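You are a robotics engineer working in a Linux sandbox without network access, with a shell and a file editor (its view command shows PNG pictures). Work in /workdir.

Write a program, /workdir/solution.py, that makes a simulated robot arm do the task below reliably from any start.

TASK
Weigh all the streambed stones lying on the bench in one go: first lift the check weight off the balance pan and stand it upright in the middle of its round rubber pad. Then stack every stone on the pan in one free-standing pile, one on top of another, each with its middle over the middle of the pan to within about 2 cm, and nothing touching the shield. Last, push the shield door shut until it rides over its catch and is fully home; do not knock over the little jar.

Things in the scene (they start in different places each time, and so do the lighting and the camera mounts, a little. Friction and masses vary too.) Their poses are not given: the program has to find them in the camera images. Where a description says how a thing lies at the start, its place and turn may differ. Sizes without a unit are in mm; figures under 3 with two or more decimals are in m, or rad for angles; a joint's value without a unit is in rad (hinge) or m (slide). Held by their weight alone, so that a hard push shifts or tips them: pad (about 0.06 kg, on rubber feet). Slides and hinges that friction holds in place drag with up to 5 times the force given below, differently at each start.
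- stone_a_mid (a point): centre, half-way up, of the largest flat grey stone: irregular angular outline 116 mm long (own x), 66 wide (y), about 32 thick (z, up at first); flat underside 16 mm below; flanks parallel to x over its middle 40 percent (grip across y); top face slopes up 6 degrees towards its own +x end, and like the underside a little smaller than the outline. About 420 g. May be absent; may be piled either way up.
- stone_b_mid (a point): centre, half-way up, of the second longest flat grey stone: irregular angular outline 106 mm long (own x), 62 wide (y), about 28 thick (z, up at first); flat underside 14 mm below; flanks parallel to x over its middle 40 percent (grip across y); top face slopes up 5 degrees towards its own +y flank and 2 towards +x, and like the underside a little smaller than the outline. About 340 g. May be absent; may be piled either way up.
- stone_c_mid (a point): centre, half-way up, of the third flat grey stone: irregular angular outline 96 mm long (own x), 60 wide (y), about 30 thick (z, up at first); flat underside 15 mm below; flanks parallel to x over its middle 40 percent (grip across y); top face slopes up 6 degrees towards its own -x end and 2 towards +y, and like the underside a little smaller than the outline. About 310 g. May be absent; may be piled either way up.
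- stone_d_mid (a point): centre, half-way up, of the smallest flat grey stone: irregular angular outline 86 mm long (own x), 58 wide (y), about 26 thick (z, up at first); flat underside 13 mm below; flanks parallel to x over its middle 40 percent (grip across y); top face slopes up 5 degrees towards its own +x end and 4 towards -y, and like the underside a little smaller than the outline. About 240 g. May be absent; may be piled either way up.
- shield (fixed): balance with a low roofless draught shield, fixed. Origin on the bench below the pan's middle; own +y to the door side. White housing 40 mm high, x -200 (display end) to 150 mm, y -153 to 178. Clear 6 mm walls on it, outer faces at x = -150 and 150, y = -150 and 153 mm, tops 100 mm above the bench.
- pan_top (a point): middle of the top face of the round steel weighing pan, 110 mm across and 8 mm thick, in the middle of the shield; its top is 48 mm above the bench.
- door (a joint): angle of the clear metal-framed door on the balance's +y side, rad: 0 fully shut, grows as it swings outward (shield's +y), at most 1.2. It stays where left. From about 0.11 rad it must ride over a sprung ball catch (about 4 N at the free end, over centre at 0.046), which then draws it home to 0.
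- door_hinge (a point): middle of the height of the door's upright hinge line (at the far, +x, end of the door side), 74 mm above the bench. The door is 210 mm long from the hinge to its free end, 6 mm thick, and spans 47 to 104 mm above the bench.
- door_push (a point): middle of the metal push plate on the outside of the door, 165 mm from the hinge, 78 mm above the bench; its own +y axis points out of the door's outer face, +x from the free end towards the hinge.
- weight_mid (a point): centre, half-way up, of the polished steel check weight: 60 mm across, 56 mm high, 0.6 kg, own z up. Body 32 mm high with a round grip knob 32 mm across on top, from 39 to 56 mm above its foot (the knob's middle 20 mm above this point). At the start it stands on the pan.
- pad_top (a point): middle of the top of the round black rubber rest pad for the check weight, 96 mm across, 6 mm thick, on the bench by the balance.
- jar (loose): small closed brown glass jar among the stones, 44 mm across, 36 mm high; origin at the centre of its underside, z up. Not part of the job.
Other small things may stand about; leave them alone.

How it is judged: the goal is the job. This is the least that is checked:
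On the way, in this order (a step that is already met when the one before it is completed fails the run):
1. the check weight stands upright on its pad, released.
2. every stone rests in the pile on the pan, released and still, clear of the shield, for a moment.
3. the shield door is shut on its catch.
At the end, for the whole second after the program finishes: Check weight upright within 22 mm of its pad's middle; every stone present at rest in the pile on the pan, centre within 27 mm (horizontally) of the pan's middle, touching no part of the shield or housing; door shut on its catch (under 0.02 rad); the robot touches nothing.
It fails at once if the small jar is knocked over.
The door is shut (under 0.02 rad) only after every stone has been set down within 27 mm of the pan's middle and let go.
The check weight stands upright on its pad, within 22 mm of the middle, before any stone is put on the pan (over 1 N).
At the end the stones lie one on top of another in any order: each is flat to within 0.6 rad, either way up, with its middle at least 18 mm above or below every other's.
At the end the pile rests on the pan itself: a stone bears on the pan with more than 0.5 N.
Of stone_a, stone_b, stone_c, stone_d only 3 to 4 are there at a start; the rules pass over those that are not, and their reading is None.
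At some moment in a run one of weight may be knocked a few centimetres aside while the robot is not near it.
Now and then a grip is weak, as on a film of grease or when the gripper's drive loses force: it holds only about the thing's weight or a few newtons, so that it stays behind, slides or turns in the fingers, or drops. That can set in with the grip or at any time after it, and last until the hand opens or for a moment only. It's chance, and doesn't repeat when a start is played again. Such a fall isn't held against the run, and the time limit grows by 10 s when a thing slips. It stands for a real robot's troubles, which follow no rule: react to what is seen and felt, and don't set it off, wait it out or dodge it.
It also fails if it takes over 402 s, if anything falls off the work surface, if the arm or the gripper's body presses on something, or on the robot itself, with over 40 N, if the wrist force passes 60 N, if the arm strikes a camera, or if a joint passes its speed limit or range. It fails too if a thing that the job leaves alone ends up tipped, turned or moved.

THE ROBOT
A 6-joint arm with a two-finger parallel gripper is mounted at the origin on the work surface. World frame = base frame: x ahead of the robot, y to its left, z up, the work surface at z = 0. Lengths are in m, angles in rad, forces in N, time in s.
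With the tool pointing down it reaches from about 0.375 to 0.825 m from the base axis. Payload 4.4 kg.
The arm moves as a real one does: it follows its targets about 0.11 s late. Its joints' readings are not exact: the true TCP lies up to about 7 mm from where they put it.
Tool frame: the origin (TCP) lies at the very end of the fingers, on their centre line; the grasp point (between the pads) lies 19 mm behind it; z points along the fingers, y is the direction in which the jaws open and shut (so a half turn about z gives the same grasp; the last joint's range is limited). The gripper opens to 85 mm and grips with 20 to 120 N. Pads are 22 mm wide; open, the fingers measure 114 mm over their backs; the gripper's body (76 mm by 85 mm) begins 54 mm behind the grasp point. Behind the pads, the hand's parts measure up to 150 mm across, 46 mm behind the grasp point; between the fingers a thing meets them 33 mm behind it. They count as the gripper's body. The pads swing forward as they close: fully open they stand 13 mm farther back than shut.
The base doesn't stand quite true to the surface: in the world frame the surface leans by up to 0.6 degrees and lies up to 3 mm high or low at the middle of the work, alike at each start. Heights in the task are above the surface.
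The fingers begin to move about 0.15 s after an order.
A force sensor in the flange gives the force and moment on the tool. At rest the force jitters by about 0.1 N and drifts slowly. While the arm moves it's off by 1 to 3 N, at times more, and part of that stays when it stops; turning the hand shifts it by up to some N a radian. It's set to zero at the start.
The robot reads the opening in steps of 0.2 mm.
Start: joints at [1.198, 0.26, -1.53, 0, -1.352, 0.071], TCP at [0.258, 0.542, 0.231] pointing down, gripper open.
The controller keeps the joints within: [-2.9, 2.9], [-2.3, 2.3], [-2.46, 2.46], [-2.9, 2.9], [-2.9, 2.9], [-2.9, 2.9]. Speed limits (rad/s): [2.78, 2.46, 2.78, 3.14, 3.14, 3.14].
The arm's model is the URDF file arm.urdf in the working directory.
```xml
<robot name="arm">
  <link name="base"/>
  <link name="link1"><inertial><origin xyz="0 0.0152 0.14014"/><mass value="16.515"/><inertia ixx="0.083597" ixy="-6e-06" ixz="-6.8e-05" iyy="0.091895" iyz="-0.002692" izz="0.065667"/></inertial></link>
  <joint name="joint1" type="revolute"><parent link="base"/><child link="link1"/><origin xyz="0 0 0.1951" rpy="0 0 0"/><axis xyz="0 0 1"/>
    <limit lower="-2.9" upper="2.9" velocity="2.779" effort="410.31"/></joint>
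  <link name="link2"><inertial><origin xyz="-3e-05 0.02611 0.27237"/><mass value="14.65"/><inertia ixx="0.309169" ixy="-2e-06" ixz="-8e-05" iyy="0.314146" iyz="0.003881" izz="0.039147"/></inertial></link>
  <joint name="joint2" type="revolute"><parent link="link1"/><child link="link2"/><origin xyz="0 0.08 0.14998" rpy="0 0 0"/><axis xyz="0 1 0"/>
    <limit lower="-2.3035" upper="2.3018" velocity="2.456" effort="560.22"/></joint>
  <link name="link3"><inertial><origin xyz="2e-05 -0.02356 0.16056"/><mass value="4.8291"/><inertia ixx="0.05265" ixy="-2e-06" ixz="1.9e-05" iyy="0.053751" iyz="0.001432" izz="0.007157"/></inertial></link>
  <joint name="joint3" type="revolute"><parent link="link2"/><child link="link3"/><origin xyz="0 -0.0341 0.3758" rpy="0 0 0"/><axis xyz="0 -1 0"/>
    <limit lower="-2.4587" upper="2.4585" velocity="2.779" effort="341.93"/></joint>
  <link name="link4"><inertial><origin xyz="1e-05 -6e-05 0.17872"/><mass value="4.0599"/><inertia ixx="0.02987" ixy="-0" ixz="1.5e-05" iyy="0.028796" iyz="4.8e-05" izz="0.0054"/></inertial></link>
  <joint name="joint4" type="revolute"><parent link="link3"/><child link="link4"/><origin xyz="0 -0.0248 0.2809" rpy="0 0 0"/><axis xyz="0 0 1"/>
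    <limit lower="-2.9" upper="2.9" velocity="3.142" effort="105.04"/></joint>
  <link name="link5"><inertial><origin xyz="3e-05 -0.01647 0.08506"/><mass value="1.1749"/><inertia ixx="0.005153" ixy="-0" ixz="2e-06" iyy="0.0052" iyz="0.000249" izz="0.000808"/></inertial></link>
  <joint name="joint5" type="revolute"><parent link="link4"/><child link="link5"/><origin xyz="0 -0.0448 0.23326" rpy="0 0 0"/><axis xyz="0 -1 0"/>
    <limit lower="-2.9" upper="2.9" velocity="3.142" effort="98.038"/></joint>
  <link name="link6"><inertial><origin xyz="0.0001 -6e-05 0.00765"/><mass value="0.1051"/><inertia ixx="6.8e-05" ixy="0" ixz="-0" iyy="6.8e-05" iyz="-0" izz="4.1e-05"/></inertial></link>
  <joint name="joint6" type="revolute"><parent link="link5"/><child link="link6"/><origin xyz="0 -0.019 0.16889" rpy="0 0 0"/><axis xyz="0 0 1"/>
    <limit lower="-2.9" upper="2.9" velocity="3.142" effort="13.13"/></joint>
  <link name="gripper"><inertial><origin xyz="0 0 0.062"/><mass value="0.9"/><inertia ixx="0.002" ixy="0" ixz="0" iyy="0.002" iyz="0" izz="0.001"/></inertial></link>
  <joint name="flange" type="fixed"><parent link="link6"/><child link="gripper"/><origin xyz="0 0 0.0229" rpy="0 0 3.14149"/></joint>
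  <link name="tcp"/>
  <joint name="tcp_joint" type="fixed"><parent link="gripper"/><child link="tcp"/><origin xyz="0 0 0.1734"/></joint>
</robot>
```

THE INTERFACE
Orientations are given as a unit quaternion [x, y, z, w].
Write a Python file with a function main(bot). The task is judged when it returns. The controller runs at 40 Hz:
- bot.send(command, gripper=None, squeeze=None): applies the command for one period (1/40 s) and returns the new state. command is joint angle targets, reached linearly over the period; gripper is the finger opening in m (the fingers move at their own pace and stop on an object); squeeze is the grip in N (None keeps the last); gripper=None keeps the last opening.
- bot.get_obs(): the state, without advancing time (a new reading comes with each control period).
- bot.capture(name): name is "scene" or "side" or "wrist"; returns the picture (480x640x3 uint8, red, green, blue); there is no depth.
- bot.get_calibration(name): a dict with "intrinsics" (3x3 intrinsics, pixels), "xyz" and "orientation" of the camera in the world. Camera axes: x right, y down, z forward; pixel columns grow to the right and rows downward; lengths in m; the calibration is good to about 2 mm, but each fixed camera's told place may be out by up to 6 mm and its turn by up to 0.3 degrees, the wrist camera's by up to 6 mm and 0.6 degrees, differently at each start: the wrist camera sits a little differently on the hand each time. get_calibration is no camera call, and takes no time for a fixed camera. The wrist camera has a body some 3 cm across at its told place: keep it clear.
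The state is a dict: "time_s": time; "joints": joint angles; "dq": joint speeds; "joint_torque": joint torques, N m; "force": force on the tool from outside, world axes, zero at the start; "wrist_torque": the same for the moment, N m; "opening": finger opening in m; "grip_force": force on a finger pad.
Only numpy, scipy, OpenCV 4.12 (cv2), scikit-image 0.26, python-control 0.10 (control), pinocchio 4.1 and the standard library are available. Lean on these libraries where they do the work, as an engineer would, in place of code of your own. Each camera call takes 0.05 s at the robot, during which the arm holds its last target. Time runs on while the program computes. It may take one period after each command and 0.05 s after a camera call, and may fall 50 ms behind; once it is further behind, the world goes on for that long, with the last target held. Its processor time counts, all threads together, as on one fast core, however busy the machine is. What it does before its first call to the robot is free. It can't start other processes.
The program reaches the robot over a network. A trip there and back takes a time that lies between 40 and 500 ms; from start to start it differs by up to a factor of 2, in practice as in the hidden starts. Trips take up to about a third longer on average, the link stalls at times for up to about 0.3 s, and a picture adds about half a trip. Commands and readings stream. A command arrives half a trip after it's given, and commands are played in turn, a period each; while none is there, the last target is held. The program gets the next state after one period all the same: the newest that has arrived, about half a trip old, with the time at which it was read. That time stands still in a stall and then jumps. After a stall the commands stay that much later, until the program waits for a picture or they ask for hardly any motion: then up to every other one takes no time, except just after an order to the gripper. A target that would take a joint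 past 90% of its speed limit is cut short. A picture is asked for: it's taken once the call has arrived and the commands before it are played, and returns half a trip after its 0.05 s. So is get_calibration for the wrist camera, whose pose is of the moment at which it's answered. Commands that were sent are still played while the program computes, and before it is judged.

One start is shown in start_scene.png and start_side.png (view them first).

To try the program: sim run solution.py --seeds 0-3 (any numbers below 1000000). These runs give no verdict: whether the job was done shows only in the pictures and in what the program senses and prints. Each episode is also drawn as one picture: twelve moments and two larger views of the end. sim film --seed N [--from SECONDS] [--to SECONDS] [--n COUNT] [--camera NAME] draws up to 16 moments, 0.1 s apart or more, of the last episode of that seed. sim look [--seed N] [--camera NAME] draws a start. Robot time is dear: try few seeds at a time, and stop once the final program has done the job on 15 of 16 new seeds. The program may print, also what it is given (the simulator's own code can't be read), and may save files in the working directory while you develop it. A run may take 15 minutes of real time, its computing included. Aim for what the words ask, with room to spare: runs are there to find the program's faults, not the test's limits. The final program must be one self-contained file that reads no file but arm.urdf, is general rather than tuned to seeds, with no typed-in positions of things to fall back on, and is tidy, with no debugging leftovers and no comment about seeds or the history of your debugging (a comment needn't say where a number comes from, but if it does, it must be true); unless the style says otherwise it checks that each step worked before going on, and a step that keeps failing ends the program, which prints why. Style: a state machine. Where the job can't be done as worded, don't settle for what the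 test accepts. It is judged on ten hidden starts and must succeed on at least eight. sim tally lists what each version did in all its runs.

View /workdir/start_scene.png

View /workdir/start_side.png

```bash
cd /workdir; ls -la; sim --help; sim run --help; sim look --help; sim film --help; nproc; python -V
```

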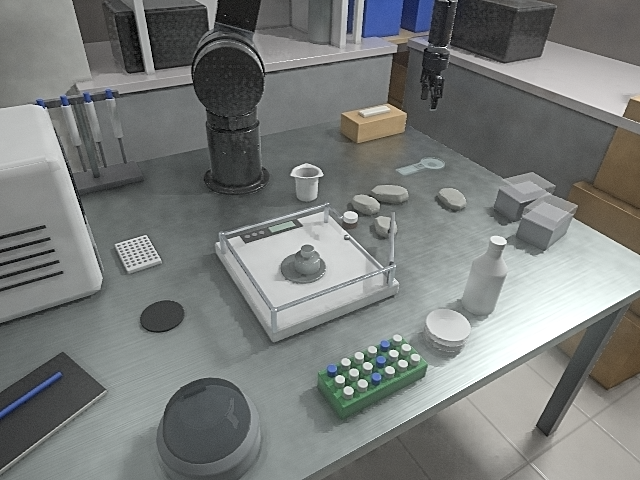

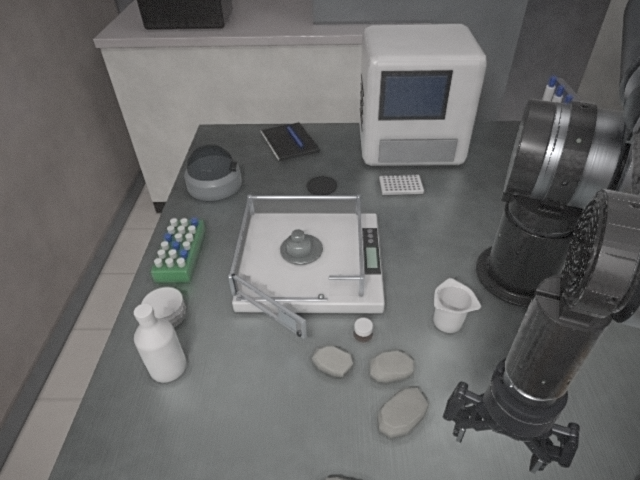

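```text
total 864
drwxr-xr-x  3 agent agent   4096 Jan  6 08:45 .
drwxr-xr-x 23 root  root    4096 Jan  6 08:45 ..
-rw-r--r--  1 agent agent   3039 Jan  1  1970 arm.urdf
drwxr-xr-x  2 agent agent   4096 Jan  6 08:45 pics
-rw-r--r--  1 agent agent 463056 Jan  1  1970 start_scene.png
-rw-r--r--  1 agent agent 398245 Jan  1  1970 start_side.png
usage: sim [-h] {run,look,film,tally} ...

positional arguments:
  {run,look,film,tally}

options:
  -h, --help            show this help message and exit
usage: sim run [-h] [--seeds SEEDS] [--film] program

positional arguments:
  program

options:
  -h, --help     show this help message and exit
  --seeds SEEDS
  --film
usage: sim look [-h] [--seed SEED] [--camera CAMERA]

options:
  -h, --help       show this help message and exit
  --seed SEED
  --camera CAMERA
usage: sim film [-h] [--seed SEED] [--from START] [--to STOP] [--n N]
                [--camera CAMERA]

options:
  -h, --help       show this help message and exit
  --seed SEED
  --from START
  --to STOP
  --n N
  --camera CAMERA
4
Python 3.13.15
```

```bash
cd /workdir; for s in 0 1 2 3 4 5; do sim look --seed $s; done; sim look --seed 0 --camera wrist; ls -la pics; sim tally
```

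```text
picture: /workdir/pics/look_1.png
picture: /workdir/pics/look_2.png
picture: /workdir/pics/look_3.png
picture: /workdir/pics/look_4.png
picture: /workdir/pics/look_5.png
picture: /workdir/pics/look_6.png
picture: /workdir/pics/look_7.png
total 3244
drwxr-xr-x 2 agent agent   4096 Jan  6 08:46 .
drwxr-xr-x 3 agent agent   4096 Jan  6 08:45 ..
-rw-r--r-- 1 agent agent 464924 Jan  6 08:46 look_1.png
-rw-r--r-- 1 agent agent 475787 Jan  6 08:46 look_2.png
-rw-r--r-- 1 agent agent 468782 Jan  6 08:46 look_3.png
-rw-r--r-- 1 agent agent 469853 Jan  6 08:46 look_4.png
-rw-r--r-- 1 agent agent 475495 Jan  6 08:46 look_5.png
-rw-r--r-- 1 agent agent 474685 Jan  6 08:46 look_6.png
-rw-r--r-- 1 agent agent 470124 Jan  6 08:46 look_7.png
no runs yet
```

```bash
cd /workdir; python -c "
import cv2,numpy as np
im=[cv2.imread(f'pics/look_{i}.png') for i in range(1,7)]
cv2.imwrite('m.png',np.vstack([np.hstack(im[:3]),np.hstack(im[3:])]))"
```

View /workdir/m.png

View /workdir/pics/look_7.png

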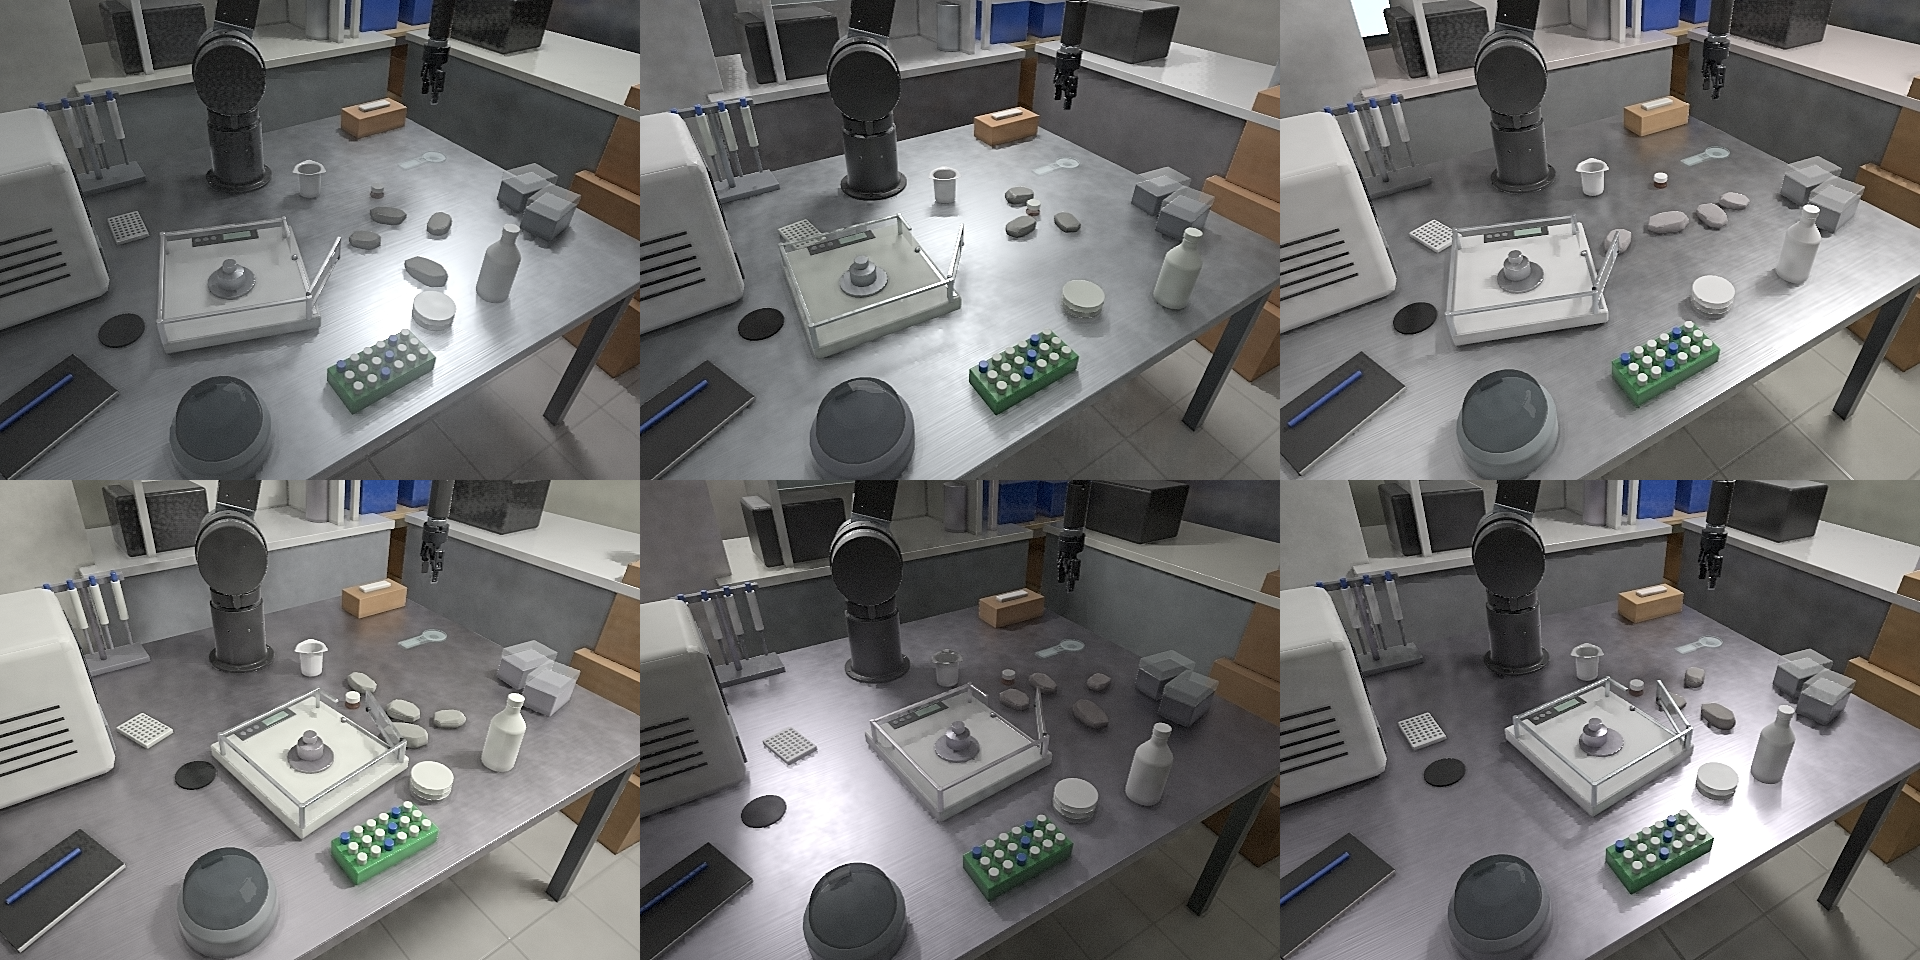

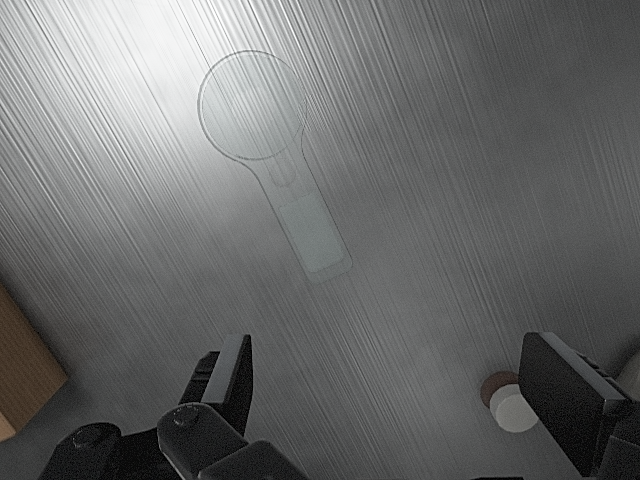

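```bash
cd /workdir; mkdir -p data; cat > p0.py <<'E'
import numpy as np, pinocchio as pin, time
from scipy.spatial.transform import Rotation as Rot
def main(bot):
    np.set_printoptions(precision=4,suppress=True)
    m=pin.buildModelFromUrdf('arm.urdf');d=m.createData()
    o=bot.get_obs();print(o)
    pin.framesForwardKinematics(m,d,np.array(o['joints']));T=d.oMf[m.getFrameId('tcp')].homogeneous
    print(T)
    for n in ['scene','side','wrist']:
        c=bot.get_calibration(n);print(n,c)
        C=np.eye(4);C[:3,:3]=Rot.from_quat(c['orientation']).as_matrix();C[:3,3]=c['xyz'];print(C)
    print(np.linalg.inv(T)@C)
    for i in range(3):
        t=bot.send(o['joints'])['time_s'];bot.capture('wrist');print(t,bot.send(o['joints'])['time_s'])
    print([round(bot.send(o['joints'])['time_s'],3) for i in range(40)])
E
sim run p0.py --seeds 0-1
```

```text
seed 0: ran (3.65 s)
  peaks (forces smoothed over 0.04 s; joint_speed as a share of its limit): {'wrist_N': 0.03, 'joint_speed': 0.0}
  printed:
    {'time_s': 0.0, 'joints': array([ 1.1982,  0.2605, -1.5304,  0.0001, -1.3517,  0.0713]), 'dq': array([ 0.0008, -0.0003, -0.0021, -0.0007, -0.0005, -0.0001]), 'joint_torque': array([  0.3807, -73.2986,  46.6176,  -1.3159,  -0.0152,   0.0083]), 'force': array([0., 0., 0.]), 'wrist_torque': array([-0.    , -0.0005,  0.0003]), 'grip_force': 0.0, 'opening': 0.08544600000000001}
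    [[ 0.4294  0.9031 -0.0005  0.2575]
     [ 0.9031 -0.4294 -0.001   0.5416]
     [-0.0011  0.     -1.      0.2307]
     [ 0.      0.      0.      1.    ]]
    scene {'intrinsics': array([[473.8249,   0.    , 313.2547],
           [  0.    , 473.8249, 241.5224],
           [  0.    ,   0.    ,   1.    ]]), 'xyz': array([ 1.2986, -0.5064,  0.7858]), 'orientation': array([ 0.7783,  0.4426, -0.2143, -0.3904])}
    [[ 0.5164  0.5216 -0.6792  1.2986]
     [ 0.8563 -0.3034  0.418  -0.5064]
     [ 0.012  -0.7974 -0.6033  0.7858]
     [ 0.      0.      0.      1.    ]]
    side {'intrinsics': array([[465.8076,   0.    , 324.7055],
           [  0.    , 465.8076, 249.2899],
           [  0.    ,   0.    ,   1.    ]]), 'xyz': array([0.4656, 0.8118, 0.8496]), 'orientation': array([-0.0286,  0.916 , -0.4002,  0.0076])}
    [[-0.9983 -0.0462  0.0368  0.4656]
     [-0.0584  0.678  -0.7327  0.8118]
     [ 0.009  -0.7336 -0.6796  0.8496]
     [ 0.      0.      0.      1.    ]]
    wrist {'intrinsics': array([[451.6619,   0.    , 317.6126],
           [  0.    , 451.6619, 245.8255],
           [  0.    ,   0.    ,   1.    ]]), 'xyz': array([0.2707, 0.6139, 0.3727]), 'orientation': array([ 0.9655, -0.2175, -0.0317,  0.1396])}
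    [[ 0.9034 -0.4111 -0.1219  0.2707]
     [-0.4288 -0.8664 -0.2559  0.6139]
     [-0.0004  0.2834 -0.959   0.3727]
     [ 0.      0.      0.      1.    ]]
    [[ 0.0006 -0.9593 -0.2824  0.0708]
     [ 1.      0.0007 -0.0002 -0.0191]
     [ 0.0004 -0.2824  0.9593 -0.1421]
     [ 0.      0.      0.      1.    ]]
    0.1167 0.45
    0.4667 0.8
    0.8333 1.1667
    [1.183, 1.225, 1.25, 1.267, 1.3, 1.317, 1.342, 1.367, 1.383, 1.425, 1.442, 1.467, 1.5, 1.525, 1.533, 1.567, 1.6, 1.617, 1.642, 1.667, 1.683, 1.717, 1.742, 1.775, 1.792, 1.817, 1.842, 1.875, 1.892, 1.917, 1.942, 1.975, 1.992, 2.008, 2.042, 2.067, 2.092, 2.117, 2.15, 2.175]
seed 1: ran (3.92 s)
  peaks (forces smoothed over 0.04 s; joint_speed as a share of its limit): {'wrist_N': 0.03, 'joint_speed': 0.0}
  printed:
    {'time_s': 0.0, 'joints': array([ 1.1982,  0.2605, -1.5304,  0.0001, -1.3517,  0.0713]), 'dq': array([-0.0003,  0.0005, -0.0019, -0.0001,  0.0027,  0.0014]), 'joint_torque': array([  0.3852, -73.3256,  46.6278,  -1.3128,   0.0076,   0.0192]), 'force': array([0., 0., 0.]), 'wrist_torque': array([0.0052, 0.0035, 0.002 ]), 'grip_force': 0.0, 'opening': 0.08544600000000001}
    [[ 0.4294  0.9031 -0.0005  0.2575]
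     [ 0.9031 -0.4294 -0.001   0.5416]
     [-0.0011  0.     -1.      0.2307]
     [ 0.      0.      0.      1.    ]]
    scene {'intrinsics': array([[473.8249,   0.    , 313.2547],
           [  0.    , 473.8249, 241.5224],
           [  0.    ,   0.    ,   1.    ]]), 'xyz': array([ 1.3017, -0.5276,  0.7473]), 'orientation': array([ 0.7765,  0.4318, -0.2147, -0.4056])}
    [[ 0.5349  0.4964 -0.6837  1.3017]
     [ 0.8447 -0.2982  0.4444 -0.5276]
     [ 0.0167 -0.8153 -0.5788  0.7473]
     [ 0.      0.      0.      1.    ]]
    side {'intrinsics': array([[465.8076,   0.    , 324.7055],
           [  0.    , 465.8076, 249.2899],
           [  0.    ,   0.    ,   1.    ]]), 'xyz': array([0.465 , 0.8261, 0.8641]), 'orientation': array([-0.007 ,  0.9178, -0.3967,  0.0153])}
    [[-0.9994 -0.0007  0.0336  0.465 ]
     [-0.0249  0.6851 -0.728   0.8261]
     [-0.0225 -0.7285 -0.6847  0.8641]
     [ 0.      0.      0.      1.    ]]
    wrist {'intrinsics': array([[451.6619,   0.    , 317.6126],
           [  0.    , 451.6619, 245.8255],
           [  0.    ,   0.    ,   1.    ]]), 'xyz': array([0.2707, 0.6139, 0.3727]), 'orientation': array([ 0.9655, -0.2175, -0.0317,  0.1396])}
    [[ 0.9034 -0.4111 -0.1219  0.2707]
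     [-0.4288 -0.8664 -0.2559  0.6139]
     [-0.0004  0.2834 -0.959   0.3727]
     [ 0.      0.      0.      1.    ]]
    [[ 0.0006 -0.9593 -0.2824  0.0708]
     [ 1.      0.0007 -0.0002 -0.0191]
     [ 0.0004 -0.2824  0.9593 -0.1421]
     [ 0.      0.      0.      1.    ]]
    0.1333 0.5417
    0.5583 0.9333
    0.975 1.3833
    [1.417, 1.433, 1.458, 1.483, 1.508, 1.533, 1.567, 1.583, 1.608, 1.633, 1.658, 1.683, 1.708, 1.733, 1.758, 1.792, 1.808, 1.842, 1.858, 1.883, 1.908, 1.933, 1.95, 1.983, 2.008, 2.033, 2.058, 2.083, 2.108, 2.133, 2.167, 2.183, 2.208, 2.233, 2.258, 2.283, 2.308, 2.325, 2.367, 2.392]
seed 0 drawn, picture: /workdir/pics/film_2_0.png
seed 1 drawn, picture: /workdir/pics/film_2_1.png
2 run
```

```bash
cd /workdir; cat > p1.py <<'E'
import numpy as np, pinocchio as pin, pickle, os
from scipy.spatial.transform import Rotation as Rot
m=pin.buildModelFromUrdf('arm.urdf');d=m.createData();F=m.getFrameId('tcp')
def fk(q):
    pin.framesForwardKinematics(m,d,np.array(q));return d.oMf[F].homogeneous.copy()
def ik(p,yaw,q):
    R=Rot.from_euler('z',yaw).as_matrix()@np.diag([1,-1,-1.]);q=np.array(q)
    for i in range(30):
        T=fk(q);e=np.r_[p-T[:3,3],pin.log3(R@T[:3,:3].T)]
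        if np.abs(e).max()<1e-6:break
        q=q+np.linalg.solve(pin.computeFrameJacobian(m,d,q,F,pin.LOCAL_WORLD_ALIGNED),e)
    return q
def cal(bot,n):
    c=bot.get_calibration(n);C=np.eye(4);C[:3,:3]=Rot.from_quat(c['orientation']).as_matrix();C[:3,3]=c['xyz'];return c['intrinsics'],C
def main(bot):
    q=np.array(bot.get_obs()['joints']);T=fk(q);cur=np.r_[T[:3,3],np.arctan2(T[1,0],T[0,0])]
    out=[]
    def snap(n):
        im=bot.capture(n);K,C=cal(bot,n);o=bot.send(q);out.append(dict(name=n,im=im,K=K,C=C,q=o['joints'],qc=q.copy(),T=fk(o['joints']),f=o['force']))
    snap('scene');snap('side')
    V=[(.42,.42,.28,0),(.58,.42,.28,0),(.58,.26,.28,0),(.42,.26,.28,0),(.5,.3,.18,0),(.5,.3,.28,1.57),(.56,.1,.28,1.57),(.56,.1,.28,0),(.56,-.1,.28,0),(.56,-.1,.28,2.2),(.56,-.1,.28,-2.2),(.56,-.1,.18,0),(.56,-.38,.28,0)]
    for k,v in enumerate(V):
        v=np.array(v);n=int(40*max(.8,np.linalg.norm(v[:3]-cur[:3])/.25,abs(v[3]-cur[3])/1.2))
        for s in np.linspace(0,1,n+1)[1:]:
            s=s**3*(10-15*s+6*s*s);w=cur+(v-cur)*s;q=ik(w[:3],w[3],q);bot.send(q)
        cur=v
        for i in range(14):bot.send(q)
        snap('wrist')
        if k==12:snap('side');snap('scene')
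    key=int(out[0]['C'][0,3]*1e5)
    pickle.dump(out,open(f'data/s{key}.pkl','wb'));print(key)
    print(np.round([o['q']-o['qc'] for o in out],4));print(np.round([o['f'] for o in out],2))
E
time sim run p1.py --seeds 0-5; ls data
```

```text
seed 0: ran (30.92 s)
  peaks (forces smoothed over 0.04 s; joint_speed as a share of its limit): {'wrist_N': 2.91, 'joint_speed': 0.71}
  printed:
    129862
    [[ 0.     -0.     -0.     -0.      0.      0.    ]
     [ 0.     -0.     -0.     -0.     -0.      0.    ]
     [-0.001  -0.0003 -0.0009  0.0001  0.0003 -0.0001]
     [ 0.0007 -0.0091  0.0003  0.0001 -0.      0.0001]
     [-0.      0.0045 -0.0014  0.0001 -0.0003 -0.    ]
     [ 0.0003  0.0032  0.0029  0.0001  0.0001 -0.0001]
     [-0.0006 -0.0051 -0.0004  0.0001  0.      0.0001]
     [-0.0006 -0.0004  0.0008  0.0001  0.0005 -0.    ]
     [ 0.0003 -0.0004 -0.0001  0.0001 -0.0005 -0.    ]
     [ 0.0003  0.0008 -0.0001  0.0001 -0.0001 -0.0001]
     [ 0.0003  0.0016  0.0011  0.0001  0.0028  0.0001]
     [ 0.0003 -0.0005  0.0011  0.0001  0.0002 -0.    ]
     [ 0.0003 -0.0005 -0.0008  0.0001 -0.0011 -0.    ]
     [ 0.0003 -0.      0.0002  0.0001 -0.0002  0.    ]
     [-0.0009 -0.0023  0.0008  0.0001  0.0001 -0.0001]
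     [-0.0009 -0.0023  0.0008  0.0001  0.     -0.0001]
     [ 0.0004 -0.0023  0.0008  0.0001  0.     -0.0001]]
    [[ -0.    -0.03   0.04]
     [ -0.08  -0.43  -0.14]
     [  6.32  -5.48  -0.73]
     [  6.3   -5.48   0.15]
     [  6.84  -6.37   0.12]
     [  6.94  -6.69  -0.47]
     [  6.26  -6.58   0.21]
     [ -3.72  -0.35  -0.72]
     [ -3.5    0.84  -0.1 ]
     [  6.33  -6.28  -0.41]
     [  6.31  -6.08   0.35]
     [ -8.47  -3.11  -0.42]
     [ -5.02 -16.69  -0.25]
     [  6.33  -6.1    0.21]
     [  7.04  -5.92  -0.43]
     [  7.05  -5.91  -0.3 ]
     [  6.57  -5.77  -0.52]]
seed 1: ran (32.63 s)
  peaks (forces smoothed over 0.04 s; joint_speed as a share of its limit): {'wrist_N': 1.96, 'joint_speed': 0.71}
  printed:
    130166
    [[-0.      0.      0.      0.     -0.     -0.    ]
     [ 0.      0.      0.      0.     -0.      0.    ]
     [-0.0009 -0.0003 -0.0008  0.0001  0.0002 -0.    ]
     [ 0.0007 -0.0064  0.0002  0.0001 -0.      0.0001]
     [-0.      0.0044 -0.0001  0.0001 -0.0002 -0.    ]
     [ 0.0001  0.0012  0.0026  0.0001  0.0001 -0.0001]
     [-0.0007 -0.0027 -0.0004  0.0001  0.      0.0001]
     [-0.0007 -0.0003  0.0009  0.0001  0.0003 -0.    ]
     [ 0.0004 -0.0004 -0.0001  0.0001 -0.0004 -0.    ]
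     [ 0.0004  0.0009 -0.      0.0001 -0.     -0.0001]
     [ 0.0004  0.0011  0.001   0.0001  0.0013  0.0001]
     [ 0.0004 -0.0007  0.001   0.0001  0.0001 -0.    ]
     [ 0.0004 -0.0007 -0.0008  0.0001  0.0001 -0.    ]
     [ 0.0004  0.      0.0001  0.0001 -0.0003  0.0001]
     [-0.     -0.0024 -0.0023  0.0001  0.0001 -0.0001]
     [-0.     -0.0024  0.0002 -0.0012  0.     -0.0001]
     [-0.     -0.0024  0.0002 -0.0012  0.     -0.0001]]
    [[-2.200e-01 -2.000e-01  0.000e+00]
     [-3.200e-01  1.000e-02 -1.300e-01]
     [-6.220e+00  2.800e-01 -8.000e-02]
     [-6.050e+00 -1.000e-01  2.800e-01]
     [-6.310e+00 -4.500e-01  1.100e-01]
     [-5.600e+00 -6.100e-01  1.300e-01]
     [-5.900e+00 -1.100e-01  5.200e-01]
     [ 2.030e+00  1.760e+00 -6.100e-01]
     [ 1.860e+00  2.390e+00 -8.000e-02]
     [-6.520e+00 -4.800e-01 -2.700e-01]
     [-6.130e+00 -4.000e-02  4.300e-01]
     [ 2.560e+00  5.350e+00  2.500e-01]
     [-5.410e+00  1.005e+01  1.000e-02]
     [-5.960e+00 -3.000e-01  2.200e-01]
     [-6.160e+00 -2.800e-01 -6.000e-02]
     [-5.660e+00 -8.000e-02 -2.300e-01]
     [-5.960e+00  3.000e-02 -2.900e-01]]
seed 2: ran (32.14 s)
  peaks (forces smoothed over 0.04 s; joint_speed as a share of its limit): {'wrist_N': 1.95, 'joint_speed': 0.71}
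  printed:
    131802
    [[-0.     -0.     -0.     -0.      0.     -0.    ]
     [-0.     -0.     -0.     -0.      0.     -0.    ]
     [-0.001  -0.0003 -0.0009  0.0001  0.0002 -0.    ]
     [ 0.001  -0.0071  0.0002  0.0001 -0.      0.0001]
     [-0.      0.004  -0.0001  0.0001 -0.0002 -0.    ]
     [ 0.0002  0.0019  0.0024  0.0001  0.0001 -0.0001]
     [-0.0007 -0.0036 -0.0004  0.0001  0.      0.0001]
     [-0.0007 -0.0003  0.0009  0.0001  0.0004 -0.    ]
     [ 0.0004 -0.0004 -0.0001  0.0001 -0.0004 -0.    ]
     [ 0.0004  0.0009 -0.      0.0001 -0.0001 -0.0001]
     [ 0.0004  0.0012  0.001   0.0001  0.0026  0.0001]
     [ 0.0004 -0.0006  0.001   0.0001  0.0001 -0.    ]
     [ 0.0004 -0.0007 -0.0008  0.0001 -0.0008 -0.    ]
     [ 0.0004  0.      0.0001  0.0001 -0.0003  0.0001]
     [-0.0001 -0.0027 -0.0025 -0.001   0.0002 -0.0001]
     [-0.     -0.0027  0.0002 -0.001   0.     -0.0001]
     [-0.     -0.0027  0.0002 -0.001   0.     -0.0001]]
    [[-0.39  0.18  0.28]
     [ 0.12 -0.01 -0.17]
     [-2.14 -1.26  0.18]
     [-1.42 -1.26  0.41]
     [-1.91 -1.2   0.35]
     [-2.58 -1.3  -0.51]
     [-1.98 -2.02  0.22]
     [ 0.11  0.74 -0.18]
     [-0.55  0.5   0.27]
     [-1.94 -1.05  0.07]
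     [-1.51 -1.34 -0.33]
     [-0.13  1.45 -0.35]
     [-3.56  2.1   0.02]
     [-2.35 -1.67  0.47]
     [-2.18 -1.79 -0.43]
     [-2.16 -1.53 -0.14]
     [-1.85 -1.59 -0.26]]
seed 3: ran (35.14 s)
  peaks (forces smoothed over 0.04 s; joint_speed as a share of its limit): {'wrist_N': 1.97, 'joint_speed': 0.71}
  printed:
    131724
    [[ 0.     -0.     -0.      0.     -0.     -0.    ]
     [-0.     -0.      0.     -0.     -0.     -0.    ]
     [-0.0003 -0.0002 -0.0008  0.0001  0.0001 -0.    ]
     [-0.     -0.0114  0.0001  0.0001 -0.      0.0001]
     [ 0.      0.0058  0.      0.0001 -0.0001 -0.    ]
     [ 0.0001  0.0007  0.0016  0.0001  0.0002 -0.0001]
     [-0.0007  0.0001 -0.0003  0.0001 -0.      0.0001]
     [-0.0007 -0.0004  0.0013  0.0001  0.0002 -0.    ]
     [ 0.0004 -0.0005 -0.0001  0.0001 -0.0002 -0.    ]
     [ 0.0007  0.0009  0.      0.0001 -0.     -0.0001]
     [ 0.0002  0.      0.0009  0.0001  0.0007  0.    ]
     [ 0.0002  0.      0.0009  0.0001 -0.0007 -0.    ]
     [ 0.0002  0.     -0.0008  0.0001 -0.0007 -0.    ]
     [ 0.0002  0.      0.     -0.0012 -0.      0.    ]
     [-0.     -0.0019 -0.002  -0.0012  0.0001 -0.0001]
     [-0.     -0.0019  0.0004 -0.0012  0.0001 -0.0001]
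     [ 0.     -0.0019  0.0004  0.0002  0.0001 -0.0001]]
    [[-0.06  0.03  0.09]
     [ 0.15 -0.04 -0.14]
     [ 0.37 -2.32 -0.58]
     [-0.25 -1.34 -0.22]
     [ 0.35 -1.91 -0.1 ]
     [ 0.1  -1.47 -0.37]
     [ 0.81 -2.12 -0.97]
     [-1.02  0.61 -0.54]
     [-1.25  0.4  -0.47]
     [-0.24 -1.91 -0.47]
     [ 0.29 -2.19 -0.41]
     [-1.73  0.18 -0.48]
     [-2.5  -2.4  -0.1 ]
     [ 0.8  -1.66  0.28]
     [-0.08 -2.28 -0.54]
     [ 0.35 -1.96 -0.6 ]
     [ 0.31 -2.22 -0.34]]
seed 4: ran (33.98 s)
  peaks (forces smoothed over 0.04 s; joint_speed as a share of its limit): {'wrist_N': 1.94, 'joint_speed': 0.71}
  printed:
    131481
    [[-0.     -0.      0.     -0.     -0.      0.    ]
     [-0.     -0.     -0.     -0.     -0.     -0.    ]
     [-0.0006 -0.0002 -0.0011  0.0001  0.0002 -0.    ]
     [-0.      0.0009 -0.0001  0.0001 -0.0001  0.    ]
     [-0.      0.0041 -0.      0.0001 -0.0002 -0.    ]
     [ 0.0001  0.      0.0024  0.0001  0.0001 -0.0001]
     [-0.0007 -0.0014 -0.0004  0.0001 -0.      0.0001]
     [-0.0007 -0.0004  0.0008  0.0001  0.0003 -0.    ]
     [ 0.0004 -0.0004 -0.0001  0.0001 -0.0003 -0.0001]
     [ 0.0004  0.0009 -0.      0.0001 -0.     -0.0001]
     [ 0.0003  0.001   0.001   0.0001  0.0007  0.0001]
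     [ 0.0003 -0.0007  0.001   0.0001 -0.0007 -0.    ]
     [ 0.0003 -0.0007 -0.0008  0.0001 -0.0007 -0.    ]
     [ 0.0003  0.      0.0001  0.0001 -0.      0.0001]
     [-0.     -0.0024 -0.0023 -0.0013  0.0001 -0.0001]
     [-0.     -0.0024  0.0003 -0.0013  0.     -0.0001]
     [-0.     -0.0024  0.0003 -0.0013  0.     -0.0001]]
    [[ 0.1   0.06  0.3 ]
     [ 0.12  0.04  0.13]
     [-0.41  5.19  0.57]
     [ 0.15  4.31  0.21]
     [ 0.24  4.29  0.51]
     [-0.01  5.27  0.09]
     [ 0.24  4.82 -0.28]
     [ 1.77 -0.71  0.28]
     [ 1.99 -0.69  0.23]
     [-0.07  4.58  0.21]
     [ 0.45  4.5   0.51]
     [ 3.5  -1.31  0.45]
     [ 7.99  4.32 -0.07]
     [-0.12  5.    0.35]
     [-0.11  4.51 -0.39]
     [ 0.08  4.74 -0.97]
     [ 0.02  4.31 -0.44]]
seed 5: ran (32.52 s)
  peaks (forces smoothed over 0.04 s; joint_speed as a share of its limit): {'wrist_N': 1.97, 'joint_speed': 0.71}
  printed:
    130504
    [[-0.      0.      0.      0.     -0.      0.    ]
     [-0.      0.     -0.      0.     -0.      0.    ]
     [-0.001  -0.0002 -0.0008  0.0001  0.0002 -0.    ]
     [ 0.0003 -0.0064  0.0002  0.0001 -0.      0.0001]
     [-0.      0.0045 -0.      0.0001 -0.0002 -0.    ]
     [ 0.0001  0.0131  0.0022  0.0001  0.0002 -0.0001]
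     [-0.0007 -0.0101 -0.0004  0.0001 -0.      0.0001]
     [-0.0007 -0.001   0.0008  0.0001  0.0003 -0.    ]
     [ 0.0004 -0.0003 -0.0001  0.0001 -0.0004 -0.    ]
     [ 0.0004  0.001  -0.      0.0001 -0.     -0.0001]
     [ 0.0004  0.0026  0.0009  0.0001  0.0024  0.0001]
     [ 0.0004 -0.0004  0.0009  0.0001  0.0001 -0.    ]
     [ 0.0004 -0.0004 -0.0008  0.0001 -0.0012 -0.    ]
     [ 0.0004  0.      0.0001  0.0001 -0.0003  0.0001]
     [-0.0001 -0.0024 -0.0024  0.0001  0.0002 -0.0001]
     [-0.     -0.0024  0.0002 -0.001   0.     -0.0001]
     [-0.     -0.0024  0.0002 -0.0012  0.     -0.0001]]
    [[ 0.14 -0.01 -0.05]
     [ 0.07  0.24 -0.21]
     [ 3.75 -0.9   0.14]
     [ 3.88 -0.92  0.91]
     [ 4.04 -0.86 -0.04]
     [ 3.79 -0.88 -0.21]
     [ 3.59 -1.55  0.16]
     [-1.05 -0.82 -0.06]
     [-1.11 -1.17 -0.18]
     [ 3.39 -1.   -0.14]
     [ 3.76 -0.97 -0.34]
     [-2.3  -3.29 -0.33]
     [ 1.81 -6.62 -0.54]
     [ 3.62 -0.82  0.15]
     [ 3.53 -1.22  0.23]
     [ 3.56 -0.56  0.35]
     [ 4.14 -1.02 -0.04]]
seed 0 drawn, picture: /workdir/pics/film_8_0.png
seed 1 drawn, picture: /workdir/pics/film_8_1.png
seed 2 drawn, picture: /workdir/pics/film_8_2.png
seed 3 drawn, picture: /workdir/pics/film_8_3.png
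seed 4 drawn, picture: /workdir/pics/film_8_4.png
seed 5 drawn, picture: /workdir/pics/film_8_5.png
6 run
s129862.pkl
s130166.pkl
s130504.pkl
s131481.pkl
s131724.pkl
s131802.pkl

real	1m12.026s
user	0m0.027s
sys	0m0.004s
```

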